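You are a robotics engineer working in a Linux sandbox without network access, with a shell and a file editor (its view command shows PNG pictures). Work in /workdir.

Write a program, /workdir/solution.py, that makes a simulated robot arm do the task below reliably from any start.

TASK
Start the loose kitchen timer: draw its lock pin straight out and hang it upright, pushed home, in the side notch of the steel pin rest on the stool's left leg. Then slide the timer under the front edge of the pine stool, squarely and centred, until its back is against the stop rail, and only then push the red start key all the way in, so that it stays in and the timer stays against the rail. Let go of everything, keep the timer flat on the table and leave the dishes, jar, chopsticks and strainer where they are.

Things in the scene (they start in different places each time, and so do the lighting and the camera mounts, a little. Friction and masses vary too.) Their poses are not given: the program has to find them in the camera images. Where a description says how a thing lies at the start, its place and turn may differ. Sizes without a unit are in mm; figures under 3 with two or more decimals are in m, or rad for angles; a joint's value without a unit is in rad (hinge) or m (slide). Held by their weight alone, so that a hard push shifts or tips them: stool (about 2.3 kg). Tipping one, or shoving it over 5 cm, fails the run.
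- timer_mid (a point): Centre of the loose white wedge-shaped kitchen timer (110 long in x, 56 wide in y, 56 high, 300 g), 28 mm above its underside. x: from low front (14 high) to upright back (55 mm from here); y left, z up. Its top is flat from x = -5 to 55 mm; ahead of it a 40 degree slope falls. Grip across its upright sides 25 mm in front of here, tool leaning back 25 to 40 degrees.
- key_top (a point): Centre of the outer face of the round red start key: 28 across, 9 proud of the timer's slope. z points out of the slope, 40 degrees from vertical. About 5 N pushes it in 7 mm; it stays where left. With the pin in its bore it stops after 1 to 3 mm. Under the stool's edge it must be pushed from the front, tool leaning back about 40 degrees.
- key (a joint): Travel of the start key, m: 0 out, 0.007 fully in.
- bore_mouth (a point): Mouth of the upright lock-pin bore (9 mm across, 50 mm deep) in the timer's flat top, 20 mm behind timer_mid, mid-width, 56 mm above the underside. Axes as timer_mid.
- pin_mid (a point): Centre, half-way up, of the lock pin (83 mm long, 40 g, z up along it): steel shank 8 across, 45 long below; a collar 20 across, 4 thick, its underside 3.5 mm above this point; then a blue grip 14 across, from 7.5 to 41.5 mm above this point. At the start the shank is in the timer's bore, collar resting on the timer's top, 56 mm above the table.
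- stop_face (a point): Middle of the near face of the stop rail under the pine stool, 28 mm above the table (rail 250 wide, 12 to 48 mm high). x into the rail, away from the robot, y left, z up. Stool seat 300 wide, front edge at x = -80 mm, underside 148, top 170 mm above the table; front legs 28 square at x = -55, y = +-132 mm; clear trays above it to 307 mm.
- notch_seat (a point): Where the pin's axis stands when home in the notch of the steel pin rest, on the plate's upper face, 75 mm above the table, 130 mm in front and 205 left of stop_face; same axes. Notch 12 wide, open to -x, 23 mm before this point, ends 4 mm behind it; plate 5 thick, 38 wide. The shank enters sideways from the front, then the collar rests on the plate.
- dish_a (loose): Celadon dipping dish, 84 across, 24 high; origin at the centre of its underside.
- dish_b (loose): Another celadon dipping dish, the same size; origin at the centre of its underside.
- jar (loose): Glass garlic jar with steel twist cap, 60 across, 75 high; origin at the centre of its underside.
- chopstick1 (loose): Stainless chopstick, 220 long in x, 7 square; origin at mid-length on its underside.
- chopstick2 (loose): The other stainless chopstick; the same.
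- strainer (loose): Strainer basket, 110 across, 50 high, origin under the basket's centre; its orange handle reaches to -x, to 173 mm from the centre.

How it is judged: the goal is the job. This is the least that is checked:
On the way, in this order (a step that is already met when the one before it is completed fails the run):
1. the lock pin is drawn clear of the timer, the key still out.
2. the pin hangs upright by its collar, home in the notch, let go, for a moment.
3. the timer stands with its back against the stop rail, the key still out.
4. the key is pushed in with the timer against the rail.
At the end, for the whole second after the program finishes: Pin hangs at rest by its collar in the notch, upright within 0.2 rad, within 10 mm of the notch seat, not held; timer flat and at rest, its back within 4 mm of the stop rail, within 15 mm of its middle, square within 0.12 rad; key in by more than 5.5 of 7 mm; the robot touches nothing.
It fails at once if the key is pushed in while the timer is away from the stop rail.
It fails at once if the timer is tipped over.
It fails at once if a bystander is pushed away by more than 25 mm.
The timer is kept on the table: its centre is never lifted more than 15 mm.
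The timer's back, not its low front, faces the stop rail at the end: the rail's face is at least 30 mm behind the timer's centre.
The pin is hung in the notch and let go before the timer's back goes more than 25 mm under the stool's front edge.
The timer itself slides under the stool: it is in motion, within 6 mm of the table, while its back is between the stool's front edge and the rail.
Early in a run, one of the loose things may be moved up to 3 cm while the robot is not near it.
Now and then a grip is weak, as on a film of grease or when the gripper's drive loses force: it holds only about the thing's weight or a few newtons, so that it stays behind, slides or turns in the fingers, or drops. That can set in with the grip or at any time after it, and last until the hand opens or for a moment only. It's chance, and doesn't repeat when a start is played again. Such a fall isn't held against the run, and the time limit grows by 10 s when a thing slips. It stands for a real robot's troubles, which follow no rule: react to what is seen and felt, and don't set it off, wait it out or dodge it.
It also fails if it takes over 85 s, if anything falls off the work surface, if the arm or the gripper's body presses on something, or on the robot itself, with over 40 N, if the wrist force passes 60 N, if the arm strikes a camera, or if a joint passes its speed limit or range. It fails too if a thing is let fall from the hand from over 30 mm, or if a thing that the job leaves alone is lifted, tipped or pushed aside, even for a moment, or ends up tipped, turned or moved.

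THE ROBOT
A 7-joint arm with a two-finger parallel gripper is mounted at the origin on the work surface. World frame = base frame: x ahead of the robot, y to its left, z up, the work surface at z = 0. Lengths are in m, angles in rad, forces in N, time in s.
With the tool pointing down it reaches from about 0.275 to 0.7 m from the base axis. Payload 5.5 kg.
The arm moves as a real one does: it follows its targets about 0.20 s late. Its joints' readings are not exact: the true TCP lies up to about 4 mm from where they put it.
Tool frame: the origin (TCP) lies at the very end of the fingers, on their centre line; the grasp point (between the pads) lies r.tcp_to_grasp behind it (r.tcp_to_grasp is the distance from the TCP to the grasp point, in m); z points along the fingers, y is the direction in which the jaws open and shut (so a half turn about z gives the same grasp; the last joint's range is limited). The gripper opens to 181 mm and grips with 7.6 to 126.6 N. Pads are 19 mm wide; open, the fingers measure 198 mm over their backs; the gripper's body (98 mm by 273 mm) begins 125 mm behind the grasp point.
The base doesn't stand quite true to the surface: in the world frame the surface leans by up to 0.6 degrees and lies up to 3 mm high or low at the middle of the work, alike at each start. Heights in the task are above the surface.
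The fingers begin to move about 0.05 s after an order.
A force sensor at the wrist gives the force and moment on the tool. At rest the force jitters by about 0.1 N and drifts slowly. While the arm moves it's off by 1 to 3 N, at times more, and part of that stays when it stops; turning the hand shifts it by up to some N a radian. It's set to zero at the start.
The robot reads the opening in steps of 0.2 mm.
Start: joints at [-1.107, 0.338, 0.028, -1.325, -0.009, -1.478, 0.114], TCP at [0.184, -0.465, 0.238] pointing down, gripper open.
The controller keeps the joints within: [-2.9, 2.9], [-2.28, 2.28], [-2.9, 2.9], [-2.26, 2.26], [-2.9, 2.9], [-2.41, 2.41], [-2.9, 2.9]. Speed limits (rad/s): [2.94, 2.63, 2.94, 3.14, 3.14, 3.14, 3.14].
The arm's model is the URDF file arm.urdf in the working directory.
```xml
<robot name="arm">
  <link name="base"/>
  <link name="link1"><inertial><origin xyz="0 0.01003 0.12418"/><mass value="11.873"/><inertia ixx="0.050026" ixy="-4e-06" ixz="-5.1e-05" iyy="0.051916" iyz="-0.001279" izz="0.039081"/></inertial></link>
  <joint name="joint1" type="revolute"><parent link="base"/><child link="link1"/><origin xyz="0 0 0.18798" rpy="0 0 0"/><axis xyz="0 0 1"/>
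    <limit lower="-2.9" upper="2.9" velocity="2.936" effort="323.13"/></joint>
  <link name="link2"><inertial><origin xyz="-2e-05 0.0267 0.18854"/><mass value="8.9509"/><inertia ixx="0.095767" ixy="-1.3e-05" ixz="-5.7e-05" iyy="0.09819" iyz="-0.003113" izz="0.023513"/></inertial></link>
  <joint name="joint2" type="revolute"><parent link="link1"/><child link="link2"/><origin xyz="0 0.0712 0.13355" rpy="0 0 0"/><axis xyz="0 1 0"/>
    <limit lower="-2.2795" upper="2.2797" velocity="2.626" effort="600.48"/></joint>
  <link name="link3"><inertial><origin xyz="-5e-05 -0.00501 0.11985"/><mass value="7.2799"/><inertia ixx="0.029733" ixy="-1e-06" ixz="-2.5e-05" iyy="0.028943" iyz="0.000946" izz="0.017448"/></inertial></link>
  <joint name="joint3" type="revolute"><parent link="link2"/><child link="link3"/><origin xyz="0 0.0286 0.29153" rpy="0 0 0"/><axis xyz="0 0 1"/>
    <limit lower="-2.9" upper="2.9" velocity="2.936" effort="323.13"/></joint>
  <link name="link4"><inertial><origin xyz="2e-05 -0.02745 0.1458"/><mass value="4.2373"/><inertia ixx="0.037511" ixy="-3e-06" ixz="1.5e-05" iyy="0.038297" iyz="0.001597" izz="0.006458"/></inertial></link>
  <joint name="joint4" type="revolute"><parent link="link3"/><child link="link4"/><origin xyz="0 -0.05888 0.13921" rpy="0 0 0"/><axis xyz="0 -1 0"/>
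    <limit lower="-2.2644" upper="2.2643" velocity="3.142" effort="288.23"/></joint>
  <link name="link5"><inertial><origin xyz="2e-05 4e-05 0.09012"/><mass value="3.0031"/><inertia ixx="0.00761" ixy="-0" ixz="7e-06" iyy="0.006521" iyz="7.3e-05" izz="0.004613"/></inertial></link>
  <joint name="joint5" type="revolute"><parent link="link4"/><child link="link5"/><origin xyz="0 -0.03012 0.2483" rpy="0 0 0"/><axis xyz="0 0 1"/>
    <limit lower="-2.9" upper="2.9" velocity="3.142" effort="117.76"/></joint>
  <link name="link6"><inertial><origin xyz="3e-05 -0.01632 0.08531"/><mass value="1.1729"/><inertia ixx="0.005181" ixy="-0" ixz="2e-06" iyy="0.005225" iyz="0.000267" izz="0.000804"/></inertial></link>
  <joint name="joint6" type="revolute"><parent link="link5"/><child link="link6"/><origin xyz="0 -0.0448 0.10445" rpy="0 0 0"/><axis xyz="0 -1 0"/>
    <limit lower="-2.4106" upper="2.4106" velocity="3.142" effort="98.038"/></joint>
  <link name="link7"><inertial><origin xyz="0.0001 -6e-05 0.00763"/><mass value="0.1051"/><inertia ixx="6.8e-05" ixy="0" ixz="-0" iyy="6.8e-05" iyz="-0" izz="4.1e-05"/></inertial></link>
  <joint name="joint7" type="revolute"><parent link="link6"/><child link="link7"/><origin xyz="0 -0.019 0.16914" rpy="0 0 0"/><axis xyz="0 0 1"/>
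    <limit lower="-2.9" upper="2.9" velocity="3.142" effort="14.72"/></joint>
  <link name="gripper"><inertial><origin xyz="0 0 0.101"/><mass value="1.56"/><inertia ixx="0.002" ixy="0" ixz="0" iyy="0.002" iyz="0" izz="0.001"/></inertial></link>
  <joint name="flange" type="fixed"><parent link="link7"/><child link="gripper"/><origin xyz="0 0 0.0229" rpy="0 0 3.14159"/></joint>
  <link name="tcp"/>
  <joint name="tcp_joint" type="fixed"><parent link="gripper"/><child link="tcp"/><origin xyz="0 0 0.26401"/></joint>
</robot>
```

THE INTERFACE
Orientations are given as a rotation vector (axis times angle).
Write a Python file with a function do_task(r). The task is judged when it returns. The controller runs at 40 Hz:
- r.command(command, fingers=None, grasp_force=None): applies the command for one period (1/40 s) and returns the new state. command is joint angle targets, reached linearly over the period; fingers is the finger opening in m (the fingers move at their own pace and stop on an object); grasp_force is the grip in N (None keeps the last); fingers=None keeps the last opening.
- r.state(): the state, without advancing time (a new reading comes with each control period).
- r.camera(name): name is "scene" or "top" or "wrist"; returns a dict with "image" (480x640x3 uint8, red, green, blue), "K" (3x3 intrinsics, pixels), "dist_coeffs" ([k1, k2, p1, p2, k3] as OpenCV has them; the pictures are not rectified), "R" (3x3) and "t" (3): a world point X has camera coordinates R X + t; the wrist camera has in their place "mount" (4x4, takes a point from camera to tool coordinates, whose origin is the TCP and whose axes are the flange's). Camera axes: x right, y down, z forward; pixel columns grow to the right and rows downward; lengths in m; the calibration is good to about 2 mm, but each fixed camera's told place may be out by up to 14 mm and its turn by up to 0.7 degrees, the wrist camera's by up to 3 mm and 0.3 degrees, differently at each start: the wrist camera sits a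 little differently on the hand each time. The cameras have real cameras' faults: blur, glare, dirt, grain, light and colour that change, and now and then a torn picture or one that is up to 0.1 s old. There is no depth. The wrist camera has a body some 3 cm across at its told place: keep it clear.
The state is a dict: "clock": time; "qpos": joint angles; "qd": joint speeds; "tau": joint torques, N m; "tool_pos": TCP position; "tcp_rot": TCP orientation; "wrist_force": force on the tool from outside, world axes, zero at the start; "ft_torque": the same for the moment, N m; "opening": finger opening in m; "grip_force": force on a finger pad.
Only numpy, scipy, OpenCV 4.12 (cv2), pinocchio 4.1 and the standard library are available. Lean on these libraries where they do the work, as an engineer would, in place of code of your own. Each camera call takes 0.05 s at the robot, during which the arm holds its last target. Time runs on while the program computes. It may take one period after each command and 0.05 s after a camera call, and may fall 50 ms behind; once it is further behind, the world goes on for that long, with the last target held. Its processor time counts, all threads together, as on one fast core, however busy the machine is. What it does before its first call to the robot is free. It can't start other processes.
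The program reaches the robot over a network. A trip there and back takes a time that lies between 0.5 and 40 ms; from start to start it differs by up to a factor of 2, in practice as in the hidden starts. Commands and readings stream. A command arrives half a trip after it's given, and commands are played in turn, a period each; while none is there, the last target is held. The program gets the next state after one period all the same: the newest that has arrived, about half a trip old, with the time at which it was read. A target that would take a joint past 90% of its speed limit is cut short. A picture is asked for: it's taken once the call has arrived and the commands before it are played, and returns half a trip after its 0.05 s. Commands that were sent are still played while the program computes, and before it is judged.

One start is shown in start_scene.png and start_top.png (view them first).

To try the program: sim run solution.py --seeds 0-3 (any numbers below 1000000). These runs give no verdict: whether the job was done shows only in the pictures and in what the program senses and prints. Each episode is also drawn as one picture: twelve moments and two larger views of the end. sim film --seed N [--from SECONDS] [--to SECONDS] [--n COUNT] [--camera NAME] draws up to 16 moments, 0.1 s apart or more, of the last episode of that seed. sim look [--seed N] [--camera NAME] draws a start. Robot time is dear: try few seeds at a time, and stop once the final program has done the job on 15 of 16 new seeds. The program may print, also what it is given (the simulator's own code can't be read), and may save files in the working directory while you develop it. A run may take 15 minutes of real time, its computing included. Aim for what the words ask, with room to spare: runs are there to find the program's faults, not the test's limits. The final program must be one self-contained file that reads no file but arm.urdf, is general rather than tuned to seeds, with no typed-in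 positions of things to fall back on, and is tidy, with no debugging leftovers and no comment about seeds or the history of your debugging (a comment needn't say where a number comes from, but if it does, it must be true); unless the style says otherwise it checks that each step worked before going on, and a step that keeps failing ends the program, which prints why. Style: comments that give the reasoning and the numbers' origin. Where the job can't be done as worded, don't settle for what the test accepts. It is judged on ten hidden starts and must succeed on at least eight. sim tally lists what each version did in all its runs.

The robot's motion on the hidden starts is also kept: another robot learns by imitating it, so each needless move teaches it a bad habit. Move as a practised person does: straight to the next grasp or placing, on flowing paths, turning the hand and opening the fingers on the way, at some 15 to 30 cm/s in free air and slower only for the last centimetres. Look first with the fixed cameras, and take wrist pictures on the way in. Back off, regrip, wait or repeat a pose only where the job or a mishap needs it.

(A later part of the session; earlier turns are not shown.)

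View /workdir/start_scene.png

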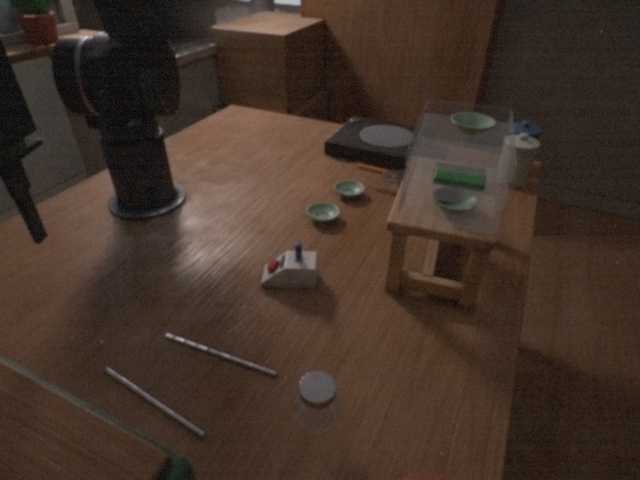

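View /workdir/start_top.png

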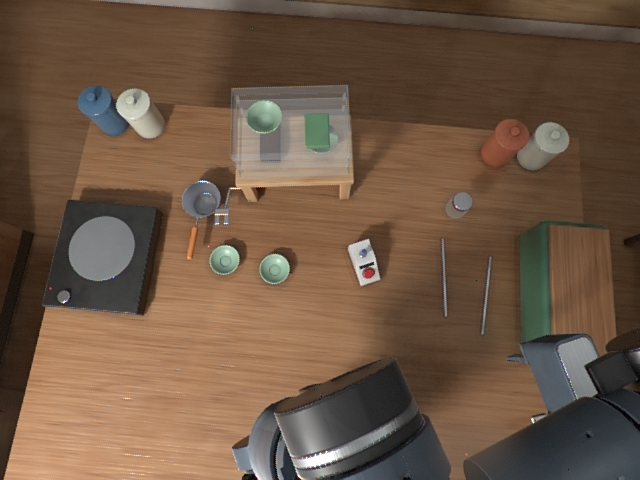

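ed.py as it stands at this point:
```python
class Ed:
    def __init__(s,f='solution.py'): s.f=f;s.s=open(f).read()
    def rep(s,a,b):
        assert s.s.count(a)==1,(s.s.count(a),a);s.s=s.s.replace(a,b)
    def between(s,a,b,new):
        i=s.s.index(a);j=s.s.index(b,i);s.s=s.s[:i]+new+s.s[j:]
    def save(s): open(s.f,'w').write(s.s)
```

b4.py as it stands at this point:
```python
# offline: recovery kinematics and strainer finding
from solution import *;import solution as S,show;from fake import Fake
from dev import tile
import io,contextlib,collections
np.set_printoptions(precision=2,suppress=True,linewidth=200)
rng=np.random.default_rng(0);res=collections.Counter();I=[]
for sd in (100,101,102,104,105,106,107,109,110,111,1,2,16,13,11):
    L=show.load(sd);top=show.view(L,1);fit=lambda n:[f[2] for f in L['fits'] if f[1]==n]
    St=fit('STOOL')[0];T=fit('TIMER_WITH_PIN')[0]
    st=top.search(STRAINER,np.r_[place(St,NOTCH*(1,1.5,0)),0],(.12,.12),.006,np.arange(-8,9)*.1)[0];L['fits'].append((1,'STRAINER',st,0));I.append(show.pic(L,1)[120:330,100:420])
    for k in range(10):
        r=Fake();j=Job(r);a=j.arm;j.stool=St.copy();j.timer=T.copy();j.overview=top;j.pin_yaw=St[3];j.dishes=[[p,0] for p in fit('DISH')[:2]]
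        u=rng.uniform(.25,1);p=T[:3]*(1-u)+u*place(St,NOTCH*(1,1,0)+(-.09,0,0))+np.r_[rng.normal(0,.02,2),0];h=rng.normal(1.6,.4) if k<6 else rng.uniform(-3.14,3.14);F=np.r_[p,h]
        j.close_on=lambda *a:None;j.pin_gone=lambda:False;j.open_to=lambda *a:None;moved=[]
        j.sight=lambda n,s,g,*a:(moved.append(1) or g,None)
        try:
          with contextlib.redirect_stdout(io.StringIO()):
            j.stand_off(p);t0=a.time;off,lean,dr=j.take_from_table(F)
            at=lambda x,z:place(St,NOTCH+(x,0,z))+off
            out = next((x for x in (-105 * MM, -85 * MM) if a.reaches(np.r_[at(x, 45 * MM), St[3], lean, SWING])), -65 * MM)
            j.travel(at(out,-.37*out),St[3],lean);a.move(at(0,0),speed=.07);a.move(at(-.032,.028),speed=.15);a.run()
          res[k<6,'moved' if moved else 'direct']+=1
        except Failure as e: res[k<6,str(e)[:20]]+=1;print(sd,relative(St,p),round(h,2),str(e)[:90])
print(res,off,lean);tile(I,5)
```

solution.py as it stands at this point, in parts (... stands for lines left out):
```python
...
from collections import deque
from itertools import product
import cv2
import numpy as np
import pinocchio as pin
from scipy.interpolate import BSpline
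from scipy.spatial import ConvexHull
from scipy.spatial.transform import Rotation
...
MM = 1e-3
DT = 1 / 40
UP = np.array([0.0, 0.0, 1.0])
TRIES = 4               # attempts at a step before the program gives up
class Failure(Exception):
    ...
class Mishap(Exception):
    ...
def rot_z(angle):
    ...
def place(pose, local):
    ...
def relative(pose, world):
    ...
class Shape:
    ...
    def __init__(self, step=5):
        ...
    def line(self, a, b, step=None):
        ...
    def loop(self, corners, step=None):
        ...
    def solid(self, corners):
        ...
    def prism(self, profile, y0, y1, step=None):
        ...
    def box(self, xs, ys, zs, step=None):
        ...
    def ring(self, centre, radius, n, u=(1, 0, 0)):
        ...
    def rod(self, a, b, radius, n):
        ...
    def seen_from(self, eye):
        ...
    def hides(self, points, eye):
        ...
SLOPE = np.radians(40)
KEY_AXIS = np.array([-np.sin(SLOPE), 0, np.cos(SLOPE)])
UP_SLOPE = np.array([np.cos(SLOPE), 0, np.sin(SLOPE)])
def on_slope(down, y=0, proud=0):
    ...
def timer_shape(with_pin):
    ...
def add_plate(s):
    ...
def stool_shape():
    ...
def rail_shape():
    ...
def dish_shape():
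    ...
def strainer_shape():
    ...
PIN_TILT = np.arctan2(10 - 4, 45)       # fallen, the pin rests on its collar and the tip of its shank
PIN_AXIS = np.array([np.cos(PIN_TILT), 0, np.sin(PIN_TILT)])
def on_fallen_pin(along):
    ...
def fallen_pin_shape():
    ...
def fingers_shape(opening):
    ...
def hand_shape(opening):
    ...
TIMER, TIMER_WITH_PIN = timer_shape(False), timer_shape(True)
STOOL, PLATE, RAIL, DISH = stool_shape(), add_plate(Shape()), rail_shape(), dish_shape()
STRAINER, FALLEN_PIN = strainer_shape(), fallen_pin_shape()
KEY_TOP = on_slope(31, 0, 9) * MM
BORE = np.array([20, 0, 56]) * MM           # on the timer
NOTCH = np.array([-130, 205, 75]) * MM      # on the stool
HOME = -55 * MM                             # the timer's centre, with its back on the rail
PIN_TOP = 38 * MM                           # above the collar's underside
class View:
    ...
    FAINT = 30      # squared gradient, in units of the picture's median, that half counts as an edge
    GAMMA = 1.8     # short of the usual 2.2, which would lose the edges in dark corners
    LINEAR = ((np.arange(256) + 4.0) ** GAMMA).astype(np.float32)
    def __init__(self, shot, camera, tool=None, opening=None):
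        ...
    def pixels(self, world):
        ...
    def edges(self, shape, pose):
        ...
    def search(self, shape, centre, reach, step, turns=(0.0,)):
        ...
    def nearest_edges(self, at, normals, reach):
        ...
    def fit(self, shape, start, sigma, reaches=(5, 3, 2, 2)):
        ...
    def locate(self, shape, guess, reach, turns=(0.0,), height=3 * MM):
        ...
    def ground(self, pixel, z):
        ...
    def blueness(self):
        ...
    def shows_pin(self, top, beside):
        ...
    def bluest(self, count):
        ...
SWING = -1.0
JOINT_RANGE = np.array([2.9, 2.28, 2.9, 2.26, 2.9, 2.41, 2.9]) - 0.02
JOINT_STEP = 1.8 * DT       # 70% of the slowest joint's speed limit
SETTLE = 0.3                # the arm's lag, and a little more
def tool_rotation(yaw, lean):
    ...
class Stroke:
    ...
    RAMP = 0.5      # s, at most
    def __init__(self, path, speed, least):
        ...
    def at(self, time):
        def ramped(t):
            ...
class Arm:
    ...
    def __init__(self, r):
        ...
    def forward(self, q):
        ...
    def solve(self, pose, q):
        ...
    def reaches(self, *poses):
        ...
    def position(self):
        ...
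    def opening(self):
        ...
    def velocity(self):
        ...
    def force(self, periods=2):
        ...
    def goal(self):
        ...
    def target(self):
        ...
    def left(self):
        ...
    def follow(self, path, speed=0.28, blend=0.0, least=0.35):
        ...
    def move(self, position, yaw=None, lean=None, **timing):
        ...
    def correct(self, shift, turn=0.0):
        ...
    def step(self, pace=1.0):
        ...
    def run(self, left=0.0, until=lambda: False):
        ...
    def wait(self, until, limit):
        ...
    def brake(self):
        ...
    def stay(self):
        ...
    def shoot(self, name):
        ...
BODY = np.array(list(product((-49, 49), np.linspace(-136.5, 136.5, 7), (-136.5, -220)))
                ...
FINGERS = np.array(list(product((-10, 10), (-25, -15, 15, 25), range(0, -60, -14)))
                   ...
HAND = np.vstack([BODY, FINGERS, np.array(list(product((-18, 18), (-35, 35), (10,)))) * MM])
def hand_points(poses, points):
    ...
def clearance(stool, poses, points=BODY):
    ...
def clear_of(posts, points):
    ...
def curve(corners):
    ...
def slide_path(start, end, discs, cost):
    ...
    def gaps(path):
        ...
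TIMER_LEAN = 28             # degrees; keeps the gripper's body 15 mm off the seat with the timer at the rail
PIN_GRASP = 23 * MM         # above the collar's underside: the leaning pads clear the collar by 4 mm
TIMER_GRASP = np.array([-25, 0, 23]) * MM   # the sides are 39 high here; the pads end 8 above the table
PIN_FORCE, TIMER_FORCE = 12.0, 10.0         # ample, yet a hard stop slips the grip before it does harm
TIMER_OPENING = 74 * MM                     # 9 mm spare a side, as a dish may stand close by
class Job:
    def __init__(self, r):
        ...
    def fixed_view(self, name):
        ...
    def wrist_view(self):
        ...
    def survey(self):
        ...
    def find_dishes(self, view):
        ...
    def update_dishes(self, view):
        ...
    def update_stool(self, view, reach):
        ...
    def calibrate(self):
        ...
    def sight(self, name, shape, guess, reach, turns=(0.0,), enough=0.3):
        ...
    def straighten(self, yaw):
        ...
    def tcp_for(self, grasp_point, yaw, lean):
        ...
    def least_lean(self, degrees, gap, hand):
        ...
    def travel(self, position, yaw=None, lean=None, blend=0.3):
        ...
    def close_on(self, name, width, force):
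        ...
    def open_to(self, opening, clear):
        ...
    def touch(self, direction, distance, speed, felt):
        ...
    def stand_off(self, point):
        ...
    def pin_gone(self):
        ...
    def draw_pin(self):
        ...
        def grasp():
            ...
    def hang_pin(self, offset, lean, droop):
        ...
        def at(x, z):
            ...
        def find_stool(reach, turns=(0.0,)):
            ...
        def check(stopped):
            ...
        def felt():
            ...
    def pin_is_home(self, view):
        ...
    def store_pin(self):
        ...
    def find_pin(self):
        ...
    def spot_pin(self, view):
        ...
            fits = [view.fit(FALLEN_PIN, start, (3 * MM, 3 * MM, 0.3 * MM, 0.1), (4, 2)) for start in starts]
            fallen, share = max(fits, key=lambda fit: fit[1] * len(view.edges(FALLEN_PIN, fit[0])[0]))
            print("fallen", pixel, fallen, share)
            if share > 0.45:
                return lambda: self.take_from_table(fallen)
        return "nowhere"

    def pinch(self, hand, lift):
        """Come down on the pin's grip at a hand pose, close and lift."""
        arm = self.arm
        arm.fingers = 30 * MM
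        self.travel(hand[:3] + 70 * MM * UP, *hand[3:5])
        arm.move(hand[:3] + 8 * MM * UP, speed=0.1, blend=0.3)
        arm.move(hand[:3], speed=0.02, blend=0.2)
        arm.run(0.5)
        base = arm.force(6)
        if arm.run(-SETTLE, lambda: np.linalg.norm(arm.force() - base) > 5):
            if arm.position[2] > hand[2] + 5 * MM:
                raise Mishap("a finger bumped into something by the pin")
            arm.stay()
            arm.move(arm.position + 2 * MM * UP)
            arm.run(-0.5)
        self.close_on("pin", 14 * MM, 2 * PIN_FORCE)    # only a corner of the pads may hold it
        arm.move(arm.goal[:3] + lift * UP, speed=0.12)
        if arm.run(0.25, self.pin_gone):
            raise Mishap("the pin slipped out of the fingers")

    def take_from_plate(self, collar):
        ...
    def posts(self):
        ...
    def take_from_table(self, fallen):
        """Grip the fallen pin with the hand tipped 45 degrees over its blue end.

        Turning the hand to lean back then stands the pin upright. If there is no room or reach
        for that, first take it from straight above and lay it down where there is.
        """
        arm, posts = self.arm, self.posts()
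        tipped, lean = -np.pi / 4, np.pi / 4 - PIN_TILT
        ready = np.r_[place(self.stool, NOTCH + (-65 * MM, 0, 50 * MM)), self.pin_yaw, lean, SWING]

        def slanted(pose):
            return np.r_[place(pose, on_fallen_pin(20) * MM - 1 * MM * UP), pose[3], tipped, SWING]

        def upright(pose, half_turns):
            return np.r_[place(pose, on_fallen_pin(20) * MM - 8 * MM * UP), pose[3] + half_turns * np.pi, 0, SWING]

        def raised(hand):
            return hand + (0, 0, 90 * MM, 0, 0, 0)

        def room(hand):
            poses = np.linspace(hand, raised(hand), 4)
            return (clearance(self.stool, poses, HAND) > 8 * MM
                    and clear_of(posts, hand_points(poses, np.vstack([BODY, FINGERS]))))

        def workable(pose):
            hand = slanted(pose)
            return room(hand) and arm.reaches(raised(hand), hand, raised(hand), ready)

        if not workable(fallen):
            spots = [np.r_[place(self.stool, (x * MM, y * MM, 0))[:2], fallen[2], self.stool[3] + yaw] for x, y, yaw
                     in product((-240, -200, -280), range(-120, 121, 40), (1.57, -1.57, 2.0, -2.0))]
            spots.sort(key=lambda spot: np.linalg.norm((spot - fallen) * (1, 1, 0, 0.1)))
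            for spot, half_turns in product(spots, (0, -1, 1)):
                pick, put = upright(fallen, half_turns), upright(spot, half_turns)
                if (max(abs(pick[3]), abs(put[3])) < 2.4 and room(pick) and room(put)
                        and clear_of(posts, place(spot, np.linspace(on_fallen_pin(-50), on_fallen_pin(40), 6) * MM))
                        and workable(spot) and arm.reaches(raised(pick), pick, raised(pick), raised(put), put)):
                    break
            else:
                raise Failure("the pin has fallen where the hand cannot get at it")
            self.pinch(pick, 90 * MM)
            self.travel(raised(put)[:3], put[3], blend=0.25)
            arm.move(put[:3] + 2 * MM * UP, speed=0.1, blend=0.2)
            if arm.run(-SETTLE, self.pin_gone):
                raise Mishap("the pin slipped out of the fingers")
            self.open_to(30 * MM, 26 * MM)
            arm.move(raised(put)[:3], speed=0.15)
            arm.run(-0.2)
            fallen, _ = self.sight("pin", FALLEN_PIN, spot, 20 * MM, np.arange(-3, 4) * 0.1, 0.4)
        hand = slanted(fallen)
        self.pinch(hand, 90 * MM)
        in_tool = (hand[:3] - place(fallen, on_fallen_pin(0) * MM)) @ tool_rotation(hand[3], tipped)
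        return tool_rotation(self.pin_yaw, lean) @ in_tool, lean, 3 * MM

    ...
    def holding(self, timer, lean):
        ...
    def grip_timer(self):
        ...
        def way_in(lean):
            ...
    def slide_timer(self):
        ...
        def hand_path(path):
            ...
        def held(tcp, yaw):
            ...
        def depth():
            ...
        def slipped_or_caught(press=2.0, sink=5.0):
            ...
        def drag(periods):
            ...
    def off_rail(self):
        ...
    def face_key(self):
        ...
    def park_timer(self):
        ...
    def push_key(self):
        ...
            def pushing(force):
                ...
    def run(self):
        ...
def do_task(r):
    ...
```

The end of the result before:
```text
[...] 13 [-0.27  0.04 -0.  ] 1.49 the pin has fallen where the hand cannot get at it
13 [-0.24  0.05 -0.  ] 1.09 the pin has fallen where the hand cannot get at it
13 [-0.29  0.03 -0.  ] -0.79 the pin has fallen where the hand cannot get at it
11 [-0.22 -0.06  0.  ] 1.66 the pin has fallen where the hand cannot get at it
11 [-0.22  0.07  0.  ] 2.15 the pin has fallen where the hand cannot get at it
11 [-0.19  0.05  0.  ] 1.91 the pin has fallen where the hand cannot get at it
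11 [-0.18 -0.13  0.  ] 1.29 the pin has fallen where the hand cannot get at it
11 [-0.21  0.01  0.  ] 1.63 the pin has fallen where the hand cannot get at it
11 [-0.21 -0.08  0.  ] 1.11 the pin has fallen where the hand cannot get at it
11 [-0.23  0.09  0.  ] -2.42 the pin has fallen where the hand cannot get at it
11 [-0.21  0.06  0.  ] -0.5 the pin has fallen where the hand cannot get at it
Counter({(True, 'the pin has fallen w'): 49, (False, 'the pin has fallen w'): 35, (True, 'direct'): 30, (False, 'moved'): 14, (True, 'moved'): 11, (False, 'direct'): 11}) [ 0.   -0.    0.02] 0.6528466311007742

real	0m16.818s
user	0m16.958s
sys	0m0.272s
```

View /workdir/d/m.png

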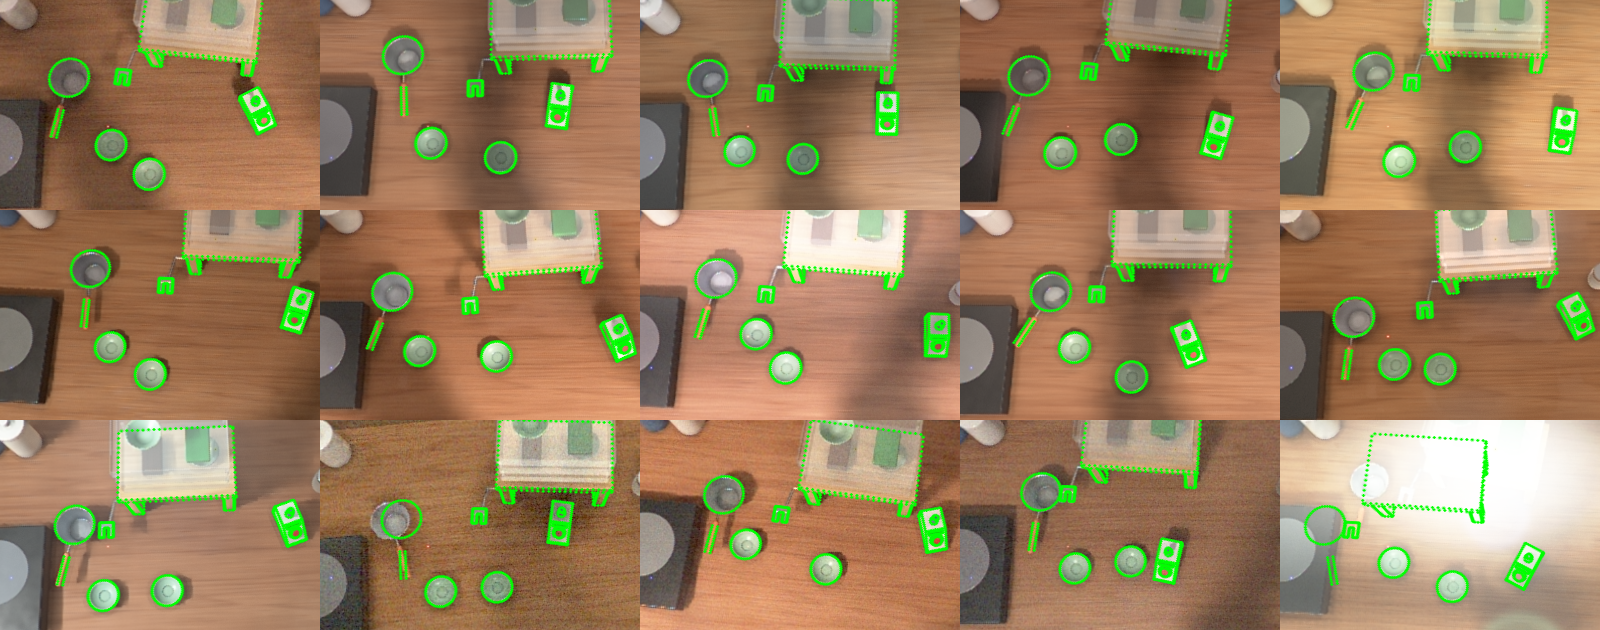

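```bash
cd /workdir; python - <<'E'
from ed import Ed
e=Ed()
e.between("    def pinch(self","        self.travel(hand[:3] + 70",'''    def pinch(self, hand, lift, width=14 * MM):
        """Come down on the pin at a hand pose, close and lift."""
        arm = self.arm
        arm.fingers = width + 16 * MM
''')
e.rep('self.close_on("pin", 14 * MM, 2 * PIN_FORCE) ','self.close_on("pin", width, 2 * PIN_FORCE) ')
e.between("        def upright(pose, half_turns)","        def raised(",'''        def upright(pose, quarter_turns):
            """Across the grip or, where the gripper is too wide for that, end to end."""
            tcp = (-4, 0, 2.5) if quarter_turns % 2 else (20, 0, 4)
            return np.r_[place(pose, np.array(tcp) * MM), pose[3] + quarter_turns * np.pi / 2, 0, SWING]

''')
e.between("        def room(hand):","        hand = slanted(fallen)\n",'''        def room(hand, width=14 * MM):
            poses = np.linspace(hand, raised(hand), 4)
            points = np.vstack([BODY, FINGERS + np.sign(FINGERS) * (0, width / 2 - 7 * MM, 0)])
            return clearance(self.stool, poses, points) > 8 * MM and clear_of(posts, hand_points(poses, points))

        def workable(pose):
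            hand = slanted(pose)
            return room(hand) and arm.reaches(raised(hand), hand, raised(hand), ready)

        def transfers():
            """Ways to lay the pin somewhere workable, the nearest spots first."""
            ways = [(n, 83 * MM if n % 2 else 14 * MM) for n in (0, -2, 2, -1, 1)]
            ways = [(n, width) for n, width in ways if room(upright(fallen, n), width)]
            spots = [np.r_[place(self.stool, (x * MM, y * MM, 0))[:2], fallen[2], self.stool[3] + side * yaw]
                     for x, y, side, yaw in product(range(-160, -321, -40), range(-240, 161, 40), (1, -1), (1.57, 2.0, 2.4))]
            for spot in sorted(spots, key=lambda s: np.linalg.norm((s - fallen) * (1, 1, 0, 0.1))) if ways else ():
                lying = place(spot, np.linspace((-55, 0, 0), (50, 0, 0), 6) * MM)
                if clear_of(posts + (0, 0, 0, 10 * MM), lying) and workable(spot):
                    for n, width in ways:
                        pick, put = upright(fallen, n), upright(spot, n)
                        if room(put, width) and arm.reaches(raised(pick), pick, raised(pick), raised(put), put):
                            yield spot, pick, put, width

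        if not workable(fallen):
            transfer = next(transfers(), None)
            if transfer is None:
                raise Failure("the pin has fallen where the hand cannot get at it")
            spot, pick, put, width = transfer
            self.pinch(pick, 90 * MM, width)
            self.travel(raised(put)[:3], put[3], blend=0.25)
            arm.move(put[:3] + 2 * MM * UP, speed=0.1, blend=0.2)
            if arm.run(-SETTLE, self.pin_gone):
                raise Mishap("the pin slipped out of the fingers")
            self.open_to(width + 16 * MM, width + 12 * MM)
            arm.move(raised(put)[:3], speed=0.15)
            arm.run(0.25)
            arm.fingers = 100 * MM      # out of the camera's way
            arm.run(-SETTLE)
            fallen, _ = self.sight("pin", FALLEN_PIN, spot, 20 * MM, np.arange(-3, 4) * 0.1, 0.4)
''')
e.save()
s=open('b4.py').read()
s=s.replace("        j.close_on=","        if not clear_of(j.posts(),place(F,np.linspace((-.045,0,0),(.04,0,0),6))): continue\n        j.close_on=")
open('b4.py','w').write(s)
E
time python b4.py
```

```text
100 [-0.18 -0.03  0.  ] -1.19 the pin has fallen where the hand cannot get at it
100 [-0.21  0.07  0.  ] -0.89 the pin has fallen where the hand cannot get at it
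101 [-0.17  0.16  0.  ] 1.91 the pin has fallen where the hand cannot get at it
101 [-0.19  0.09  0.  ] 1.34 the pin has fallen where the hand cannot get at it
102 [-0.23  0.15 -0.  ] 1.04 the pin has fallen where the hand cannot get at it
102 [-0.19  0.15 -0.  ] 1.17 the pin has fallen where the hand cannot get at it
102 [-0.2   0.18 -0.  ] -0.44 the pin has fallen where the hand cannot get at it
107 [-0.23  0.1   0.  ] 1.4 the pin has fallen where the hand cannot get at it
109 [-0.21 -0.01  0.  ] 0.56 the pin has fallen where the hand cannot get at it
111 [-0.18  0.05  0.  ] 1.16 the pin has fallen where the hand cannot get at it
111 [-0.17 -0.05  0.  ] 1.69 the pin has fallen where the hand cannot get at it
111 [-0.21 -0.05  0.  ] -0.47 the pin has fallen where the hand cannot get at it
1 [-0.23  0.12  0.  ] 1.15 the pin has fallen where the hand cannot get at it
1 [-0.18 -0.1   0.  ] 1.3 the pin has fallen where the hand cannot get at it
1 [-0.17 -0.1   0.  ] 2.01 the pin has fallen where the hand cannot get at it
1 [-0.15  0.04  0.  ] -0.23 the pin has fallen where the hand cannot get at it
1 [-0.15 -0.09  0.  ] 1.23 the pin has fallen where the hand cannot get at it
1 [-0.14 -0.09  0.  ] 0.2 the pin has fallen where the hand cannot get at it
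2 [-0.15  0.09 -0.  ] 1.91 the pin has fallen where the hand cannot get at it
2 [-0.16  0.13 -0.  ] 1.38 the pin has fallen where the hand cannot get at it
2 [-0.17  0.1  -0.  ] 1.72 the pin has fallen where the hand cannot get at it
2 [-0.19  0.1  -0.  ] -0.87 the pin has fallen where the hand cannot get at it
2 [-0.2   0.16 -0.  ] 0.86 the pin has fallen where the hand cannot get at it
2 [-0.21  0.14 -0.  ] 0.78 the pin has fallen where the hand cannot get at it
16 [-0.15  0.    0.  ] 1.51 the pin has fallen where the hand cannot get at it
16 [-0.17  0.11  0.  ] 1.36 the pin has fallen where the hand cannot get at it
13 [-0.24  0.05 -0.  ] 1.09 the pin has fallen where the hand cannot get at it
11 [-0.18 -0.13  0.  ] 1.29 the pin has fallen where the hand cannot get at it
11 [-0.21  0.01  0.  ] 1.63 the pin has fallen where the hand cannot get at it
Counter({(True, 'moved'): 32, (True, 'direct'): 29, (False, 'moved'): 21, (True, 'the pin has fallen w'): 16, (False, 'the pin has fallen w'): 13, (False, 'direct'): 11}) [ 0.   -0.    0.02] 0.6528466311007742

real	0m24.606s
user	0m24.821s
sys	0m0.237s
```

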